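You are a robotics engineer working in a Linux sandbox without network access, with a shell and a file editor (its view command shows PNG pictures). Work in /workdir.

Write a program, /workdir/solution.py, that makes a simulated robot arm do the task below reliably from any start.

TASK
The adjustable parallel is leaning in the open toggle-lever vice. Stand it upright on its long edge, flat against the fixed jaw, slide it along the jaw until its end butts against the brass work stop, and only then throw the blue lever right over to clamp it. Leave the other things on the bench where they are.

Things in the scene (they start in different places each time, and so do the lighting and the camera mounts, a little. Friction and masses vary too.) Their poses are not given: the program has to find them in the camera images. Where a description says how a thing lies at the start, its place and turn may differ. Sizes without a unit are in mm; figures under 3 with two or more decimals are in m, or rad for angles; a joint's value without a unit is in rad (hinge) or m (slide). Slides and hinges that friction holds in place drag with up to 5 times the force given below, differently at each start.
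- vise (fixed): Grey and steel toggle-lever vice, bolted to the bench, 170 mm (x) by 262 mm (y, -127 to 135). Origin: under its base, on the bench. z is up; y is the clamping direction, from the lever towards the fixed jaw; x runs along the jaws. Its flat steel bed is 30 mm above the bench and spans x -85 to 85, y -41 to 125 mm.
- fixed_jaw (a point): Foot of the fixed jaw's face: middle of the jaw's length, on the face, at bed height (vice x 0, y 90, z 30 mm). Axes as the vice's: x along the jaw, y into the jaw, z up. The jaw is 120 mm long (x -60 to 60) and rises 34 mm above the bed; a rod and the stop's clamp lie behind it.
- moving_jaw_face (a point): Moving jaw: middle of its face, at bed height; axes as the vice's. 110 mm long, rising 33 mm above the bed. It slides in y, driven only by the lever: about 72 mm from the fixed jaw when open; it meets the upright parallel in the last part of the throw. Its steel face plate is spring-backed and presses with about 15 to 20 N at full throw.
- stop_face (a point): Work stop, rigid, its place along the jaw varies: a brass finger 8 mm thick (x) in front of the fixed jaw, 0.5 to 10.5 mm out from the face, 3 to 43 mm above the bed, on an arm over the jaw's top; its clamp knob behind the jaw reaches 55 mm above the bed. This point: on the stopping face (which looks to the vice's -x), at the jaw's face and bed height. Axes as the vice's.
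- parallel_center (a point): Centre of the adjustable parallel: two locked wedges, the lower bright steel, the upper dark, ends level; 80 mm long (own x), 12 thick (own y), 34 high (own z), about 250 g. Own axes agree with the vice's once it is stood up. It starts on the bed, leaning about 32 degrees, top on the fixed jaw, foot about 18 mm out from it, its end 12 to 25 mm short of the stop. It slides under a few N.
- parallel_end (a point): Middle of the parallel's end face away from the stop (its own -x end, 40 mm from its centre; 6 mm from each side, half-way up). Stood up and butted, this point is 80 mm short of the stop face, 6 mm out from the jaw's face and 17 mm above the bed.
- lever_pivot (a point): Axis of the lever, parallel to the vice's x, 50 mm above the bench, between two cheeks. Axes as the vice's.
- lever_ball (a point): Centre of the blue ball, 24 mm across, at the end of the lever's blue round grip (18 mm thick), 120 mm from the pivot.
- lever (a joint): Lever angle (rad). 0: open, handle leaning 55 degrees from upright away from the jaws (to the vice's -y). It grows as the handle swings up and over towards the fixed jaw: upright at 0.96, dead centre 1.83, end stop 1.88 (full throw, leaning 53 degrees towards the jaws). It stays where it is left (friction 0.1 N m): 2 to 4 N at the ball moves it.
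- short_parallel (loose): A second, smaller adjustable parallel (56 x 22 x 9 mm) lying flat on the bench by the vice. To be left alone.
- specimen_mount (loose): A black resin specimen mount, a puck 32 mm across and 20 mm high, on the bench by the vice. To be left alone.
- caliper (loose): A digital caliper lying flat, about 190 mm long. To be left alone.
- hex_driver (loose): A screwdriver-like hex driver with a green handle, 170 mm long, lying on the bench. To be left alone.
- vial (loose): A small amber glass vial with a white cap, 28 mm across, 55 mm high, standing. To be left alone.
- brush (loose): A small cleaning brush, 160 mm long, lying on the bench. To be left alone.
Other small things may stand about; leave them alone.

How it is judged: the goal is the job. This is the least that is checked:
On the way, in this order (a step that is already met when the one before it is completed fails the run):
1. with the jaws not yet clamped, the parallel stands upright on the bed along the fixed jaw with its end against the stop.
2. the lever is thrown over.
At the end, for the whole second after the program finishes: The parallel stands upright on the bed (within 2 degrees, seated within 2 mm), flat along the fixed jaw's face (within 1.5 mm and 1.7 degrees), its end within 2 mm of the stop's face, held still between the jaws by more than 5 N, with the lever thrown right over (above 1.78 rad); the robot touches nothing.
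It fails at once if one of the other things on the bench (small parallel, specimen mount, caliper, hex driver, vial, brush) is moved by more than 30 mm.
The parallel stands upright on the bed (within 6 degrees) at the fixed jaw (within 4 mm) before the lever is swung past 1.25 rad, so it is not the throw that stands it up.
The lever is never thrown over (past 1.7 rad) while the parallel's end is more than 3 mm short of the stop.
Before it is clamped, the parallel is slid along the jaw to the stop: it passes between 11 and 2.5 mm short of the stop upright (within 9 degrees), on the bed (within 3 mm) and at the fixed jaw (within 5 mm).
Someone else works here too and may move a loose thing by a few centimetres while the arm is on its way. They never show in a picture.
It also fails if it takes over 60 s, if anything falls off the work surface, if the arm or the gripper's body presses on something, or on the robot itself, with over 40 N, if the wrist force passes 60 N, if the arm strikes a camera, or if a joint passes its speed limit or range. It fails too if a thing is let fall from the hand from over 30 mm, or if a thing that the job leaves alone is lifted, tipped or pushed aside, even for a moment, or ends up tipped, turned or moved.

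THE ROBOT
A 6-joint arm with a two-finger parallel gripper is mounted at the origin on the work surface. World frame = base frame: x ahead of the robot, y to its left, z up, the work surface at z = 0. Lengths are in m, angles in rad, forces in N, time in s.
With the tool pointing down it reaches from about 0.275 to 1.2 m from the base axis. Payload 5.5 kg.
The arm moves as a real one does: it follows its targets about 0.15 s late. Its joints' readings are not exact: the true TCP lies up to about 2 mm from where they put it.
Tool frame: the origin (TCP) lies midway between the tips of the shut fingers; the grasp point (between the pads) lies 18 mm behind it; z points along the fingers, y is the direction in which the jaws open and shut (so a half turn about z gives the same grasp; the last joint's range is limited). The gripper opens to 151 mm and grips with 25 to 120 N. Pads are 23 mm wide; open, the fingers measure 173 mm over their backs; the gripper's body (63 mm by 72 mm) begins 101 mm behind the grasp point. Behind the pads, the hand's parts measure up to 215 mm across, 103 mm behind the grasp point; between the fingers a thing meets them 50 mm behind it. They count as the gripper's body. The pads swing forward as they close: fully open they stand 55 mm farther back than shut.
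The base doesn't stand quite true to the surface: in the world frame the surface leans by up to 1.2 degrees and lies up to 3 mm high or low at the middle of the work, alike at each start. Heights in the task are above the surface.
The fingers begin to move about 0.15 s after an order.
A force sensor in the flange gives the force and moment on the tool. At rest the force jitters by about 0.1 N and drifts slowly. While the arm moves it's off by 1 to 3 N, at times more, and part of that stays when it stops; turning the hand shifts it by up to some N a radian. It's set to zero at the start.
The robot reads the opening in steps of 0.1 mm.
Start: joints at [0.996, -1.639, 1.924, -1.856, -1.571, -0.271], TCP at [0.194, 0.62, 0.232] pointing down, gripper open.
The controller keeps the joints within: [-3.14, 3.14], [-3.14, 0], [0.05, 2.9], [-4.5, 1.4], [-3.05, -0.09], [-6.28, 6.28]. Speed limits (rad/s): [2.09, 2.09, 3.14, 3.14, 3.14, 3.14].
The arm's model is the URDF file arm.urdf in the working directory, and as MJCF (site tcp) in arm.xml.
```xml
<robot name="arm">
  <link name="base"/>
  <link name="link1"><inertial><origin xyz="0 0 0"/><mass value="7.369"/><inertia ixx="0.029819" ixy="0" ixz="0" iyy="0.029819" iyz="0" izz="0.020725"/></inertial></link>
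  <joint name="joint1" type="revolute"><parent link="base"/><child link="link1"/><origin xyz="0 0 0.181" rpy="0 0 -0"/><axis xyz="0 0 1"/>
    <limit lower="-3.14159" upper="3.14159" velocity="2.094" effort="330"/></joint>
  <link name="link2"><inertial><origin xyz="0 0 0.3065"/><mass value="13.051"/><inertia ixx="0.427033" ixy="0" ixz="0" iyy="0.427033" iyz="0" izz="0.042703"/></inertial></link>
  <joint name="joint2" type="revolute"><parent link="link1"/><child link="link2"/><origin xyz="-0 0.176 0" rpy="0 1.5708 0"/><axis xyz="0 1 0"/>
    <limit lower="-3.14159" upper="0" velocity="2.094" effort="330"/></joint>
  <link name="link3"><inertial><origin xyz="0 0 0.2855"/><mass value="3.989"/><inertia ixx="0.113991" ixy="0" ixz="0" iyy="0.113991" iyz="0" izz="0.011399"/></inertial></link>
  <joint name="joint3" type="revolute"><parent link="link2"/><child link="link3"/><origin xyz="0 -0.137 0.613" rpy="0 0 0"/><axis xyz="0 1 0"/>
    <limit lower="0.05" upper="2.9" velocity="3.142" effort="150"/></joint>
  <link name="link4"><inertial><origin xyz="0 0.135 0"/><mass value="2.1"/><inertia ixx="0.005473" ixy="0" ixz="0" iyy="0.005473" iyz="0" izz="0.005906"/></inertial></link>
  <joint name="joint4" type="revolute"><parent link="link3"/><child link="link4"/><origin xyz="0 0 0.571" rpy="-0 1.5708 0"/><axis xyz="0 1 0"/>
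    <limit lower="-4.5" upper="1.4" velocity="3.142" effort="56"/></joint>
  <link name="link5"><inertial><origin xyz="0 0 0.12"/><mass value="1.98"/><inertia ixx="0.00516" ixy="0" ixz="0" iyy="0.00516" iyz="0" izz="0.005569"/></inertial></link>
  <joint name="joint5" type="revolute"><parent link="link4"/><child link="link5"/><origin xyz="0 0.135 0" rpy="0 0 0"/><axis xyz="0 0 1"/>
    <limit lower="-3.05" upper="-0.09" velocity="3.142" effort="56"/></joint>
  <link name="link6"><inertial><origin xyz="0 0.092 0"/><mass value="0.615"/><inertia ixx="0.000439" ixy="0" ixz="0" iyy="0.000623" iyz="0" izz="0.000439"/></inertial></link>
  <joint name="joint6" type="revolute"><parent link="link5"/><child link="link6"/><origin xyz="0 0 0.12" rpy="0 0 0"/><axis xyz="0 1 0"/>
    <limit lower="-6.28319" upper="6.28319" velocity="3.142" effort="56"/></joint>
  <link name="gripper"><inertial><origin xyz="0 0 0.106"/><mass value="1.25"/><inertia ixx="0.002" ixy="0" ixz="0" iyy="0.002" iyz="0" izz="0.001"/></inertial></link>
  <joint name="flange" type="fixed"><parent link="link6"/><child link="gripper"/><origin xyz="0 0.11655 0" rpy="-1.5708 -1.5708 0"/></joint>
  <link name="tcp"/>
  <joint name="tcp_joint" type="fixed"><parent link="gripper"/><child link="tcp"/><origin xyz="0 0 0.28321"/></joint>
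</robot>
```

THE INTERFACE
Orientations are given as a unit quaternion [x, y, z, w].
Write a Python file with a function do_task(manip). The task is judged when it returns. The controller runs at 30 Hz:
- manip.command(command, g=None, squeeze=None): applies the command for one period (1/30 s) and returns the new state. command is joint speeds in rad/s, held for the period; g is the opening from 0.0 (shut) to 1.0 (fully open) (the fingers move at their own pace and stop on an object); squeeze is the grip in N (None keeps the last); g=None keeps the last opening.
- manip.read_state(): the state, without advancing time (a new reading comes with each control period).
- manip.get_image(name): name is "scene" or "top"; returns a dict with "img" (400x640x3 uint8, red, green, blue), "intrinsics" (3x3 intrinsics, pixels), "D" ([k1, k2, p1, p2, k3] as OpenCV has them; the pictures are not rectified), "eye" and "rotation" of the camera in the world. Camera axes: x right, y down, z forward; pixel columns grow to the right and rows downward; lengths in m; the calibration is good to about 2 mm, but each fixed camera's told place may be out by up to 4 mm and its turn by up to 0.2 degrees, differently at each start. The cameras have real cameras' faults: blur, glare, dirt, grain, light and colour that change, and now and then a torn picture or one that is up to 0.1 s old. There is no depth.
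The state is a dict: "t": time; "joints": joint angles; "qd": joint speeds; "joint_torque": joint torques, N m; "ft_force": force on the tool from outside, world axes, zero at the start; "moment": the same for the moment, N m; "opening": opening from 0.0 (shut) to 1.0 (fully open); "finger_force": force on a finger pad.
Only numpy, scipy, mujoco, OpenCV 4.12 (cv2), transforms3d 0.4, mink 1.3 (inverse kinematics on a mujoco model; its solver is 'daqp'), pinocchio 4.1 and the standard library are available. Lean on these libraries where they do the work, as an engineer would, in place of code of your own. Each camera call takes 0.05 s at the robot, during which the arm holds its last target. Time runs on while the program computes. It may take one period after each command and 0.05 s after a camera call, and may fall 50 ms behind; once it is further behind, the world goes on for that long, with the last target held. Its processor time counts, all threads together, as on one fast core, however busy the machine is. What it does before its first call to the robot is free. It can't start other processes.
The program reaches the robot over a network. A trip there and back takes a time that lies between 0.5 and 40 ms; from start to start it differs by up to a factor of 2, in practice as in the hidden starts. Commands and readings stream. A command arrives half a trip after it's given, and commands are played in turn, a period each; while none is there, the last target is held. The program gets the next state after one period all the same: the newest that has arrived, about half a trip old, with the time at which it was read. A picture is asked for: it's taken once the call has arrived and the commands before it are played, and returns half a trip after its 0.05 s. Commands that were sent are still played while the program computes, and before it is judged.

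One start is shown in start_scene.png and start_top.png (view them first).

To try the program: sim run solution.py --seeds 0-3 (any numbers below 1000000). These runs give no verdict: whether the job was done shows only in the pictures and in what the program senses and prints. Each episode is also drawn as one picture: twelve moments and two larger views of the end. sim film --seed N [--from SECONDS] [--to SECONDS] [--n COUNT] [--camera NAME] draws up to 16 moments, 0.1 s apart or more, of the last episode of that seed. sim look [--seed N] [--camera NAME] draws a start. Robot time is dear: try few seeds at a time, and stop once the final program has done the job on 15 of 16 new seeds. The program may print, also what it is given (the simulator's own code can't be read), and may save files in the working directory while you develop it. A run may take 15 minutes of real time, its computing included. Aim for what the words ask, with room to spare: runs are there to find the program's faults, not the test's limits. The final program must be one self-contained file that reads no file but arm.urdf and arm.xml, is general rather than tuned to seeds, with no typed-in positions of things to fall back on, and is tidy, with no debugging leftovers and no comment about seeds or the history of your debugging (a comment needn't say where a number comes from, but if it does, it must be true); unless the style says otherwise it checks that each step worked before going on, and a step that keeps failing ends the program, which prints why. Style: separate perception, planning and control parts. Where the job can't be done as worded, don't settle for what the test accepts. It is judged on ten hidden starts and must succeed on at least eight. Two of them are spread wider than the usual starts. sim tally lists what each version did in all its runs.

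View /workdir/start_scene.png

View /workdir/start_top.png

```bash
cd /workdir; ls -la; cat arm.xml; sim --help; nproc; python --version
```

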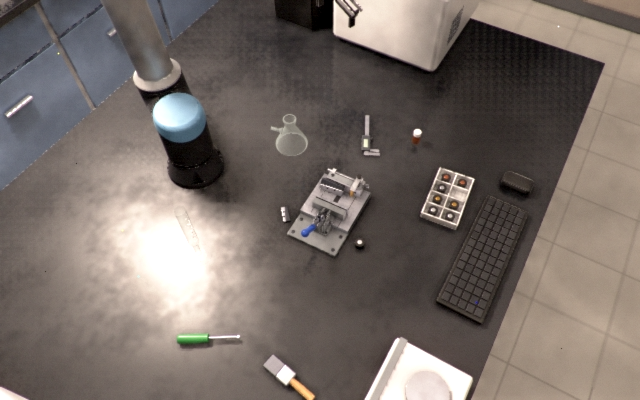

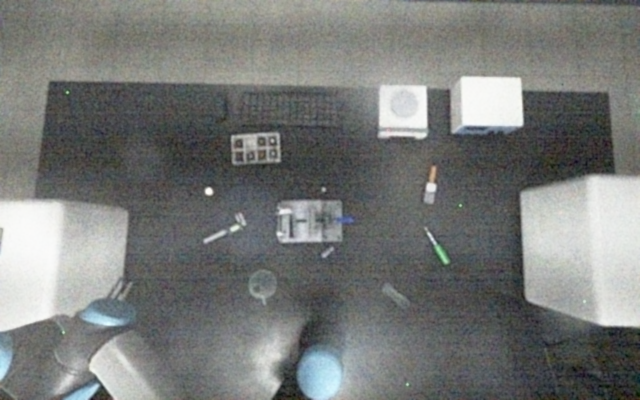

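```text
total 728
drwxr-xr-x  3 agent agent   4096 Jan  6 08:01 .
drwxr-xr-x 23 root  root    4096 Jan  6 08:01 ..
-rw-r--r--  1 agent agent   2863 Jan  1  1970 arm.urdf
-rw-r--r--  1 agent agent   1917 Jan  1  1970 arm.xml
drwxr-xr-x  2 agent agent   4096 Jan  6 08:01 pics
-rw-r--r--  1 agent agent 362582 Jan  1  1970 start_scene.png
-rw-r--r--  1 agent agent 357600 Jan  1  1970 start_top.png
<mujoco model="arm">
  <compiler angle="radian" eulerseq="XYZ"/>
  <worldbody>
    <body name="link1" pos="0 0 0.181" euler="0 0 -0">
      <joint name="joint1" axis="0 0 1" range="-3.14159 3.14159" armature="7.42"/>
      <inertial pos="0 0 0" mass="7.369" fullinertia="0.029819 0.029819 0.020725 0 0 0"/>
      <body name="link2" pos="-0 0.176 0" euler="0 1.5708 0">
        <joint name="joint2" axis="0 1 0" range="-3.14159 0" armature="7.43"/>
        <inertial pos="0 0 0.3065" mass="13.051" fullinertia="0.427033 0.427033 0.042703 0 0 0"/>
        <body name="link3" pos="0 -0.137 0.613" euler="0 0 0">
          <joint name="joint3" axis="0 1 0" range="0.05 2.9" armature="2.79"/>
          <inertial pos="0 0 0.2855" mass="3.989" fullinertia="0.113991 0.113991 0.011399 0 0 0"/>
          <body name="link4" pos="0 0 0.571" euler="-0 1.5708 0">
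            <joint name="joint4" axis="0 1 0" range="-4.5 1.4" armature="0.85"/>
            <inertial pos="0 0.135 0" mass="2.1" fullinertia="0.005473 0.005473 0.005906 0 0 0"/>
            <body name="link5" pos="0 0.135 0" euler="0 0 0">
              <joint name="joint5" axis="0 0 1" range="-3.05 -0.09" armature="0.842"/>
              <inertial pos="0 0 0.12" mass="1.98" fullinertia="0.00516 0.00516 0.005569 0 0 0"/>
              <body name="link6" pos="0 0 0.12" euler="0 0 0">
                <joint name="joint6" axis="0 1 0" range="-6.28319 6.28319" armature="0.833"/>
                <inertial pos="0 0.092 0" mass="0.615" fullinertia="0.000439 0.000623 0.000439 0 0 0"/>
                <body name="gripper" pos="0 0.11655 0" euler="-1.5708 -1.5708 0">
                  <inertial pos="0 0 0.106" mass="1.25" diaginertia="0.002 0.002 0.001"/>
                  <site name="tcp" pos="0 0 0.28321"/>
                </body>
              </body>
            </body>
          </body>
        </body>
      </body>
    </body>
  </worldbody>
</mujoco>usage: sim [-h] {run,look,film,tally} ...

positional arguments:
  {run,look,film,tally}

options:
  -h, --help            show this help message and exit
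4
Python 3.13.15
```

```bash
cd /workdir; sim run --help; sim look --help; sim film --help; sim tally --help; ls pics; python -c "
import cv2
a=cv2.imread('start_scene.png');print(a.shape)
b=cv2.imread('start_top.png')
A=cv2.resize(a[150:270,270:390],None,fx=7,fy=7,interpolation=cv2.INTER_CUBIC)
B=cv2.resize(b[160:280,255:375],None,fx=7,fy=7,interpolation=cv2.INTER_CUBIC)
cv2.imwrite('/tmp/z.png',cv2.hconcat([A,B]))"; pip list 2>/dev/null
```

View /tmp/z.png

```text
usage: sim run [-h] [--seeds SEEDS] [--film] program

positional arguments:
  program

options:
  -h, --help     show this help message and exit
  --seeds SEEDS
  --film
usage: sim look [-h] [--seed SEED] [--camera CAMERA]

options:
  -h, --help       show this help message and exit
  --seed SEED
  --camera CAMERA
usage: sim film [-h] [--seed SEED] [--from START] [--to STOP] [--n N]
                [--camera CAMERA]

options:
  -h, --help       show this help message and exit
  --seed SEED
  --from START
  --to STOP
  --n N
  --camera CAMERA
usage: sim tally [-h] [program]

positional arguments:
  program

options:
  -h, --help  show this help message and exit
(400, 640, 3)
```

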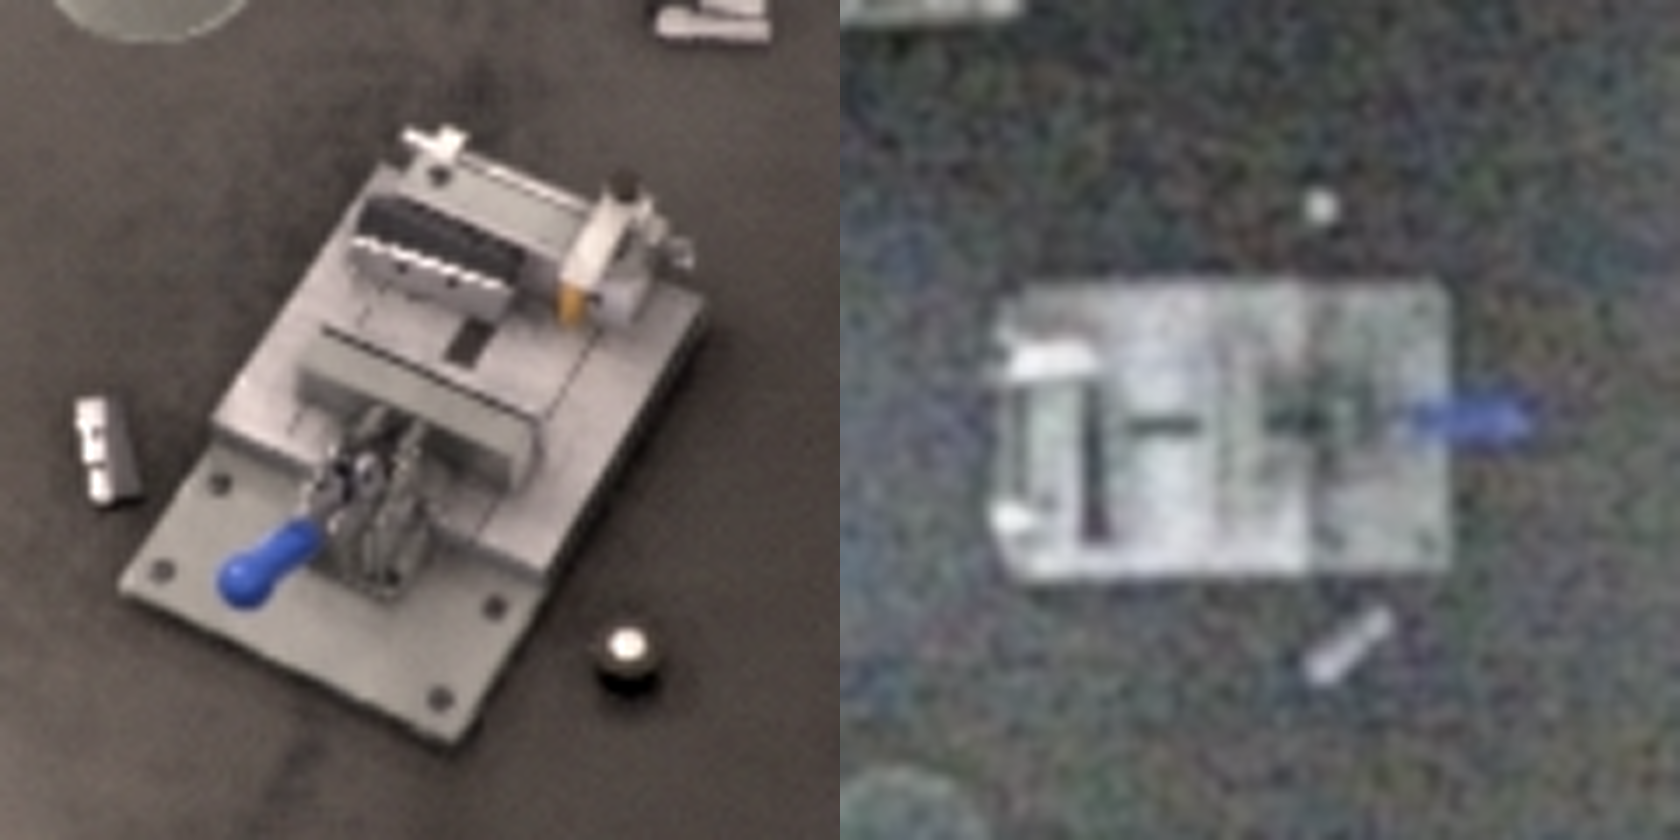

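```bash
cd /workdir; mkdir -p dev data; cat > dev/capture.py <<'E'
import numpy as np, pickle, time, os
def do_task(manip):
    out={'scene':[], 'top':[]}
    for i in range(8):
        for n in out: out[n].append(manip.get_image(n))
    s=manip.read_state()
    k=len([f for f in os.listdir('data') if f.startswith('cap')])
    fn='data/cap_%d.pkl'%int(out['scene'][0]['eye'][0]*1e6)
    pickle.dump(out,open(fn,'wb'))
    print(fn,s)
    for n in out: print({k:v for k,v in out[n][0].items() if k!='img'})
E
time sim run dev/capture.py --seeds 0-3; ls data pics; sim look --seed 1
```

```text
seed 0: ran (2.11 s)
  peaks (forces smoothed over 0.04 s; joint_speed as a share of its limit): {'wrist_N': 0.04, 'joint_speed': 0.0}
  printed:
    data/cap_949174.pkl {'t': 0.8083, 'joints': array([ 0.99599808, -1.63869066,  1.92420299, -1.85630977, -1.57079001,
           -0.27100035]), 'qd': array([ 0.00061008, -0.00136558, -0.0004597 ,  0.00137158, -0.00163604,
            0.00192764]), 'joint_torque': array([-8.46091200e-01, -3.98142868e+01, -4.73170641e+01, -4.55290841e+00,
           -4.72623338e-02,  3.57350528e-03]), 'ft_force': array([ 0.09339372, -0.22428944,  0.12576481]), 'moment': array([0.00558081, 0.003678  , 0.00438219]), 'finger_force': 0.0, 'opening': 1.0}
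    {'intrinsics': array([[504.22222222,   0.        , 333.5       ],
           [  0.        , 504.22222222, 211.38888889],
           [  0.        ,   0.        ,   1.        ]]), 'D': array([-0.0024,  0.    ,  0.    ,  0.    ,  0.    ]), 'eye': array([ 0.94917499, -0.72493068,  1.3604905 ]), 'rotation': array([ 0.93150172,  0.22642095, -0.07423681, -0.27482176])}
    {'intrinsics': array([[291.41111111,   0.        , 320.62222222],
           [  0.        , 291.23333333, 203.58888889],
           [  0.        ,   0.        ,   1.        ]]), 'D': array([0., 0., 0., 0., 0.]), 'eye': array([ 0.44236446, -0.01077153,  1.22704702]), 'rotation': array([-0.70406854,  0.7081777 , -0.0377804 ,  0.03666722])}
seed 1: ran (2.11 s)
  peaks (forces smoothed over 0.04 s; joint_speed as a share of its limit): {'wrist_N': 0.04, 'joint_speed': 0.0}
  printed:
    data/cap_950517.pkl {'t': 0.8083, 'joints': array([ 0.99600049, -1.63869559,  1.92420555, -1.85630035, -1.57080263,
           -0.27100194]), 'qd': array([-8.06134066e-04, -2.36294604e-05,  4.26197035e-04, -4.12461831e-04,
           -1.17607812e-03,  7.24444394e-04]), 'joint_torque': array([-8.33181920e-01, -3.98123682e+01, -4.73167886e+01, -4.54421126e+00,
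           -5.02740324e-02,  8.59025934e-03]), 'ft_force': array([0.02089065, 0.0197256 , 0.15748664]), 'moment': array([-0.00244348, -0.00185116, -0.00065155]), 'finger_force': 0.0, 'opening': 1.0}
    {'intrinsics': array([[504.22222222,   0.        , 333.5       ],
           [  0.        , 504.22222222, 211.38888889],
           [  0.        ,   0.        ,   1.        ]]), 'D': array([-0.0024,  0.    ,  0.    ,  0.    ,  0.    ]), 'eye': array([ 0.95051777, -0.74689483,  1.32398474]), 'rotation': array([ 0.92825495,  0.22244493, -0.07379675, -0.28881664])}
    {'intrinsics': array([[291.41111111,   0.        , 320.62222222],
           [  0.        , 291.23333333, 203.58888889],
           [  0.        ,   0.        ,   1.        ]]), 'D': array([0., 0., 0., 0., 0.]), 'eye': array([ 4.27697378e-01, -9.75054123e-04,  1.24994178e+00]), 'rotation': array([-0.69875215,  0.71307706, -0.03987895,  0.04094144])}
seed 2: ran (2.11 s)
  peaks (forces smoothed over 0.04 s; joint_speed as a share of its limit): {'wrist_N': 0.04, 'joint_speed': 0.0}
  printed:
    data/cap_968925.pkl {'t': 0.8083, 'joints': array([ 0.99599494, -1.63869547,  1.92420008, -1.85629563, -1.57079512,
           -0.27099816]), 'qd': array([-2.65501092e-05,  1.72964186e-06,  3.53614916e-04,  1.07864261e-03,
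           -1.04973102e-03, -6.23291539e-04]), 'joint_torque': array([-8.49038907e-01, -3.98244419e+01, -4.73038131e+01, -4.54295269e+00,
           -2.90387453e-02,  7.22569855e-03]), 'ft_force': array([0.08121541, 0.12807693, 0.34823491]), 'moment': array([-0.00870476,  0.00454534,  0.0122862 ]), 'finger_force': 0.0, 'opening': 1.0}
    {'intrinsics': array([[504.22222222,   0.        , 333.5       ],
           [  0.        , 504.22222222, 211.38888889],
           [  0.        ,   0.        ,   1.        ]]), 'D': array([-0.0024,  0.    ,  0.    ,  0.    ,  0.    ]), 'eye': array([ 0.96892515, -0.72037372,  1.34792839]), 'rotation': array([ 0.93320935,  0.22184639, -0.07912364, -0.27137418])}
    {'intrinsics': array([[291.41111111,   0.        , 320.62222222],
           [  0.        , 291.23333333, 203.58888889],
           [  0.        ,   0.        ,   1.        ]]), 'D': array([0., 0., 0., 0., 0.]), 'eye': array([0.43742171, 0.01693393, 1.25287762]), 'rotation': array([ 0.71187048, -0.70009018,  0.0473209 , -0.02957864])}
seed 3: ran (2.11 s)
  peaks (forces smoothed over 0.04 s; joint_speed as a share of its limit): {'wrist_N': 0.04, 'joint_speed': 0.0}
  printed:
    data/cap_967516.pkl {'t': 0.8083, 'joints': array([ 0.99600063, -1.63869696,  1.92420014, -1.85630409, -1.57079454,
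           -0.27100129]), 'qd': array([ 7.91676546e-04,  1.83772499e-04,  2.15411074e-04, -1.05886221e-04,
           -2.60928401e-04,  6.18028291e-05]), 'joint_torque': array([-8.20870156e-01, -3.98201325e+01, -4.73081504e+01, -4.55324181e+00,
           -5.12771154e-02, -1.24609740e-03]), 'ft_force': array([-0.12870823, -0.08015752, -0.20232993]), 'moment': array([-0.00205663, -0.00244414,  0.00391078]), 'finger_force': 0.0, 'opening': 1.0}
    {'intrinsics': array([[504.22222222,   0.        , 333.5       ],
           [  0.        , 504.22222222, 211.38888889],
           [  0.        ,   0.        ,   1.        ]]), 'D': array([-0.0024,  0.    ,  0.    ,  0.    ,  0.    ]), 'eye': array([ 0.96751641, -0.73626719,  1.34906653]), 'rotation': array([ 0.93088332,  0.22806108, -0.07623183, -0.27501471])}
    {'intrinsics': array([[291.41111111,   0.        , 320.62222222],
           [  0.        , 291.23333333, 203.58888889],
           [  0.        ,   0.        ,   1.        ]]), 'D': array([0., 0., 0., 0., 0.]), 'eye': array([4.50703695e-01, 1.00391364e-05, 1.25398123e+00]), 'rotation': array([ 0.71450681, -0.69847363,  0.02415253, -0.03211321])}
4 run
data:
cap_949174.pkl
cap_950517.pkl
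cap_967516.pkl
cap_968925.pkl

pics:
picture: /workdir/pics/look_1.png

real	0m33.651s
user	0m0.056s
sys	0m0.014s
```

```bash
cd /workdir; time sim run dev/capture.py --seeds 4-15 | grep -o 'seed.*\|data/cap_[0-9]*.pkl'; cat > dev/sheet.py <<'E'
import pickle,glob,cv2,numpy as np,os
fs=sorted(glob.glob('data/cap*'),key=os.path.getmtime)
for n in ['scene','top']:
    ims=[np.mean([d['img'] for d in pickle.load(open(f,'rb'))[n]],0).astype(np.uint8)[...,::-1] for f in fs]
    cv2.imwrite(f'/tmp/{n}.png',cv2.vconcat([cv2.hconcat([i[60:340,120:520] for i in ims[r*4:r*4+4]]) for r in range(4)]))
E
python dev/sheet.py
```

View /tmp/scene.png

View /tmp/top.png

View /workdir/pics/look_1.png

```text
seed 4: ran (2.11 s)
data/cap_965268.pkl
seed 5: ran (2.11 s)
data/cap_954338.pkl
seed 6: ran (2.11 s)
data/cap_950251.pkl
seed 7: ran (2.11 s)
data/cap_943353.pkl
seed 8: ran (2.11 s)
data/cap_980716.pkl
seed 9: ran (2.11 s)
data/cap_957520.pkl
seed 10: ran (2.11 s)
data/cap_952111.pkl
seed 11: ran (2.11 s)
data/cap_944061.pkl
seed 12: ran (2.11 s)
data/cap_956007.pkl
seed 13: ran (2.12 s)
data/cap_974143.pkl
seed 14: ran (2.11 s)
data/cap_968206.pkl
seed 15: ran (2.11 s)
data/cap_951377.pkl

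real	1m27.039s
user	0m0.063s
sys	0m0.027s
```

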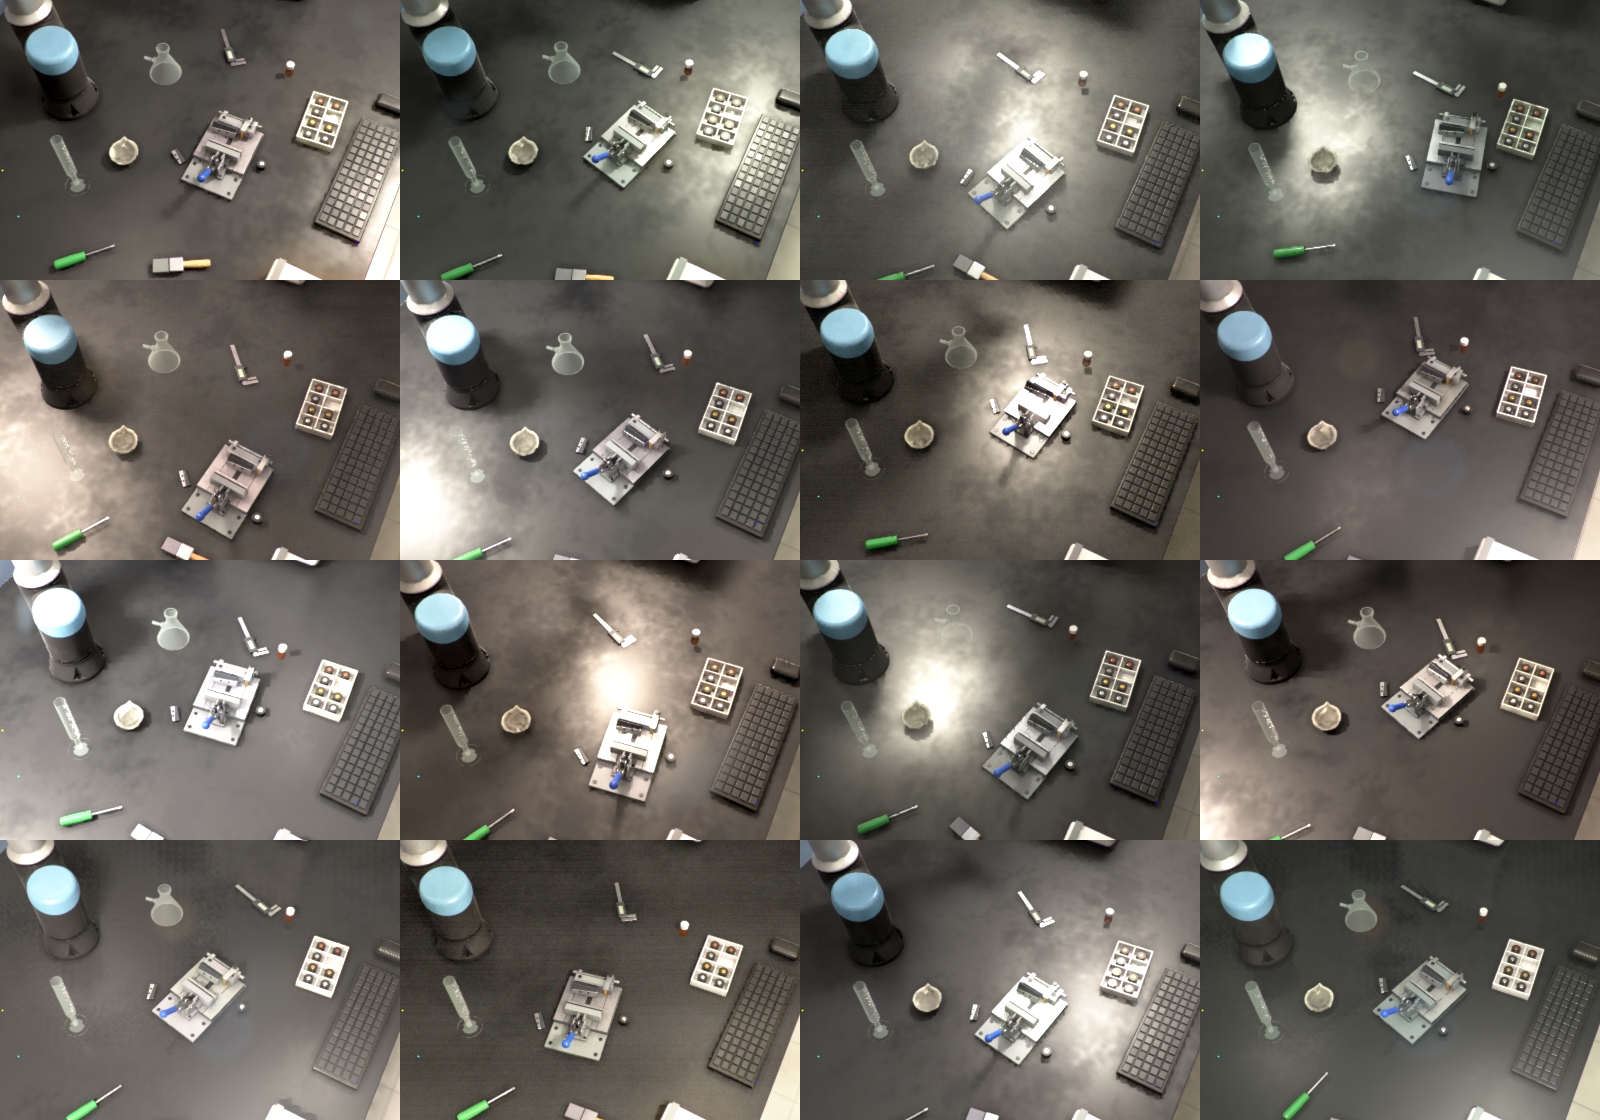

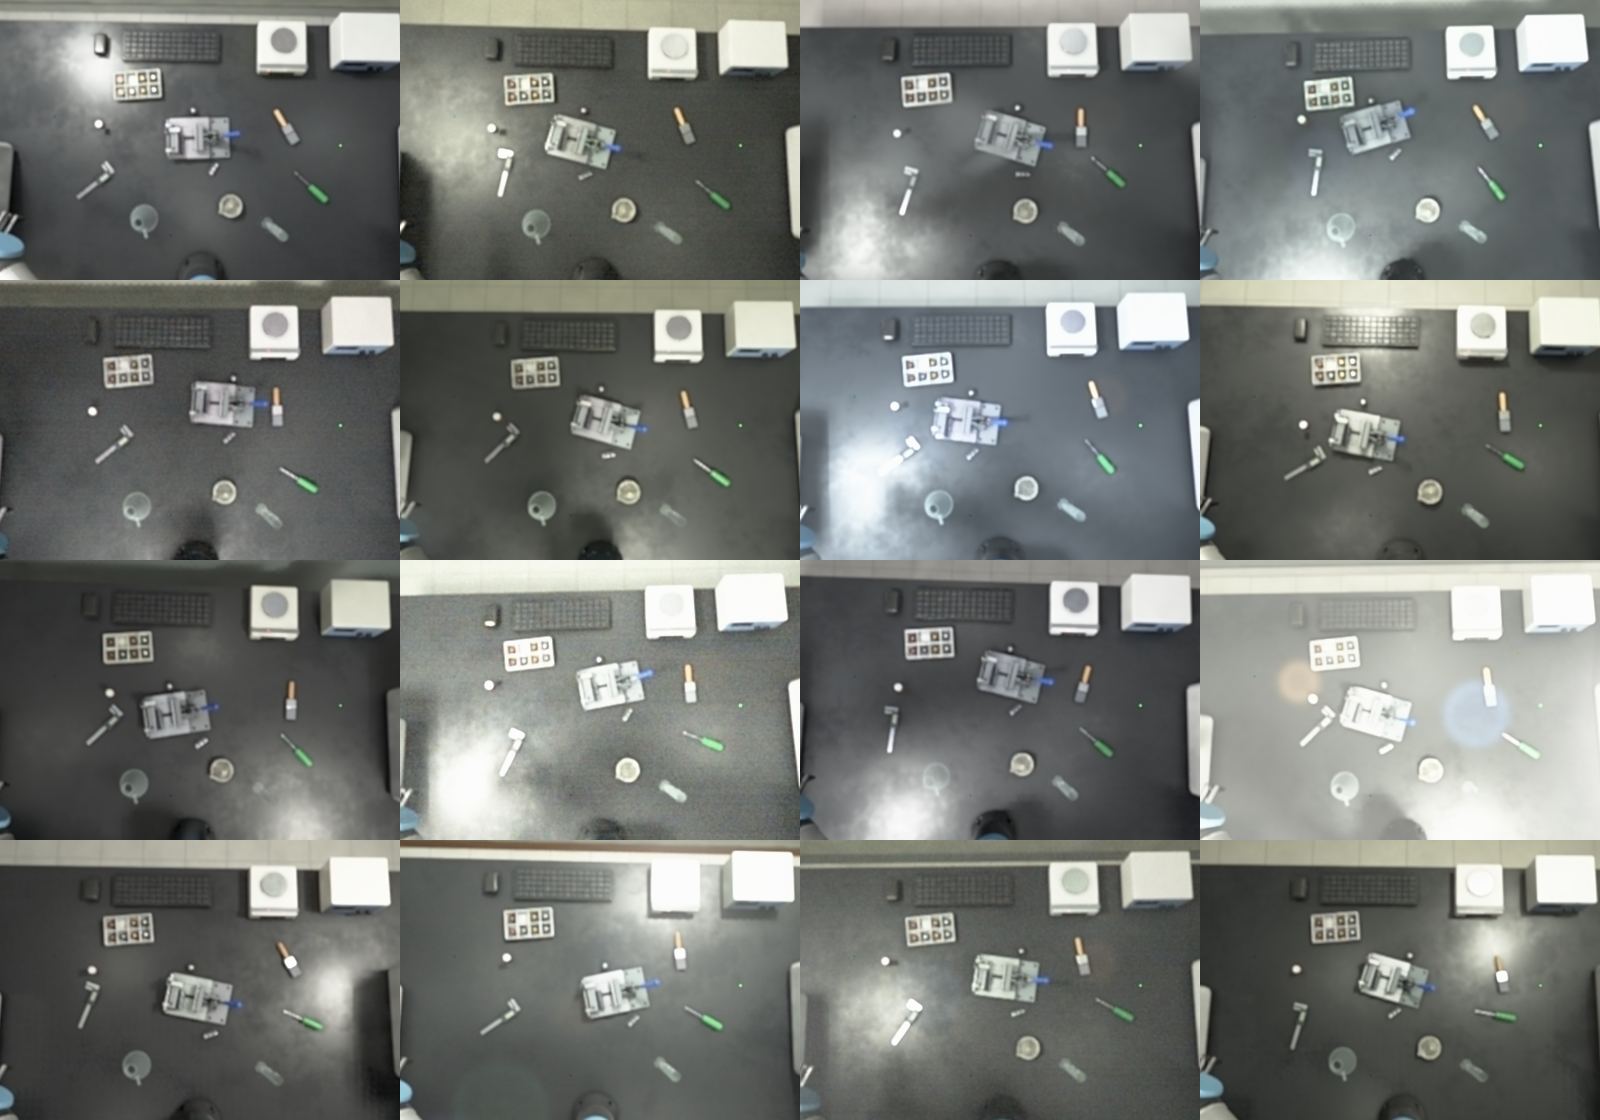

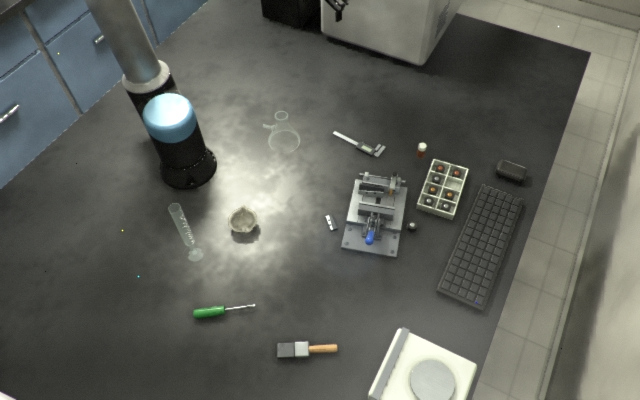

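```bash
cd /workdir; i=0; for n in 949174 950517 968925 967516 965268 954338 950251 943353 980716 957520 952111 944061 956007 974143 968206 951377; do mv data/cap_$n.pkl data/s$(printf %03d $i).pkl; i=$((i+1)); done; ls pics; sim film --seed 0 --camera foo; sim look --seed 0 --camera foo
cat > dev/common.py <<'E'
import pickle,glob,cv2,numpy as np
from scipy.spatial.transform import Rotation as Rot
def load(f):
    d=pickle.load(open(f,'rb')); o={}
    for n in d:
        c=dict(d[n][0]); c['img']=np.mean([x['img'] for x in d[n]],0).astype(np.float32); c['R']=Rot.from_quat(c['rotation']).as_matrix(); o[n]=c
    return o
def proj(c,P):
    p=(P-c['eye'])@c['R']; u=p[...,:2]/p[...,2:]
    u=u*(1+c['D'][0]*(u**2).sum(-1,keepdims=True))
    K=c['intrinsics']; return u*[K[0,0],K[1,1]]+K[:2,2]
def back(c,uv,z):
    K=c['intrinsics']; d=c['R']@np.r_[(np.array(uv)-K[:2,2])/[K[0,0],K[1,1]],1]
    return c['eye']+d*(z-c['eye'][2])/d[2]
E
cat > dev/z.py <<'E'
from common import *
T=[]
for f in sorted(glob.glob('data/s0*'))[:6]:
    o=load(f); c=o['scene']; im=c['img']
    b=cv2.GaussianBlur(im[...,2]-(im[...,0]+im[...,1])/2,(0,0),2); b[:,:260]=0
    y,x=np.unravel_index(b.argmax(),b.shape)
    T.append(cv2.resize(im[y-80:y+30,x-35:x+80],None,fx=6,fy=6,interpolation=cv2.INTER_CUBIC)[...,::-1])
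cv2.imwrite('/tmp/z.png',cv2.vconcat([cv2.hconcat(T[:3]),cv2.hconcat(T[3:])]))
E
python dev/z.py
```

View /tmp/z.png

```text
look_1.png
refused: cameras: scene, top
refused: cameras: scene, top
[ WARN:0@0.999] global loadsave.cpp:1063 imwrite_ Unsupported depth image for selected encoder is fallbacked to CV_8U.
```

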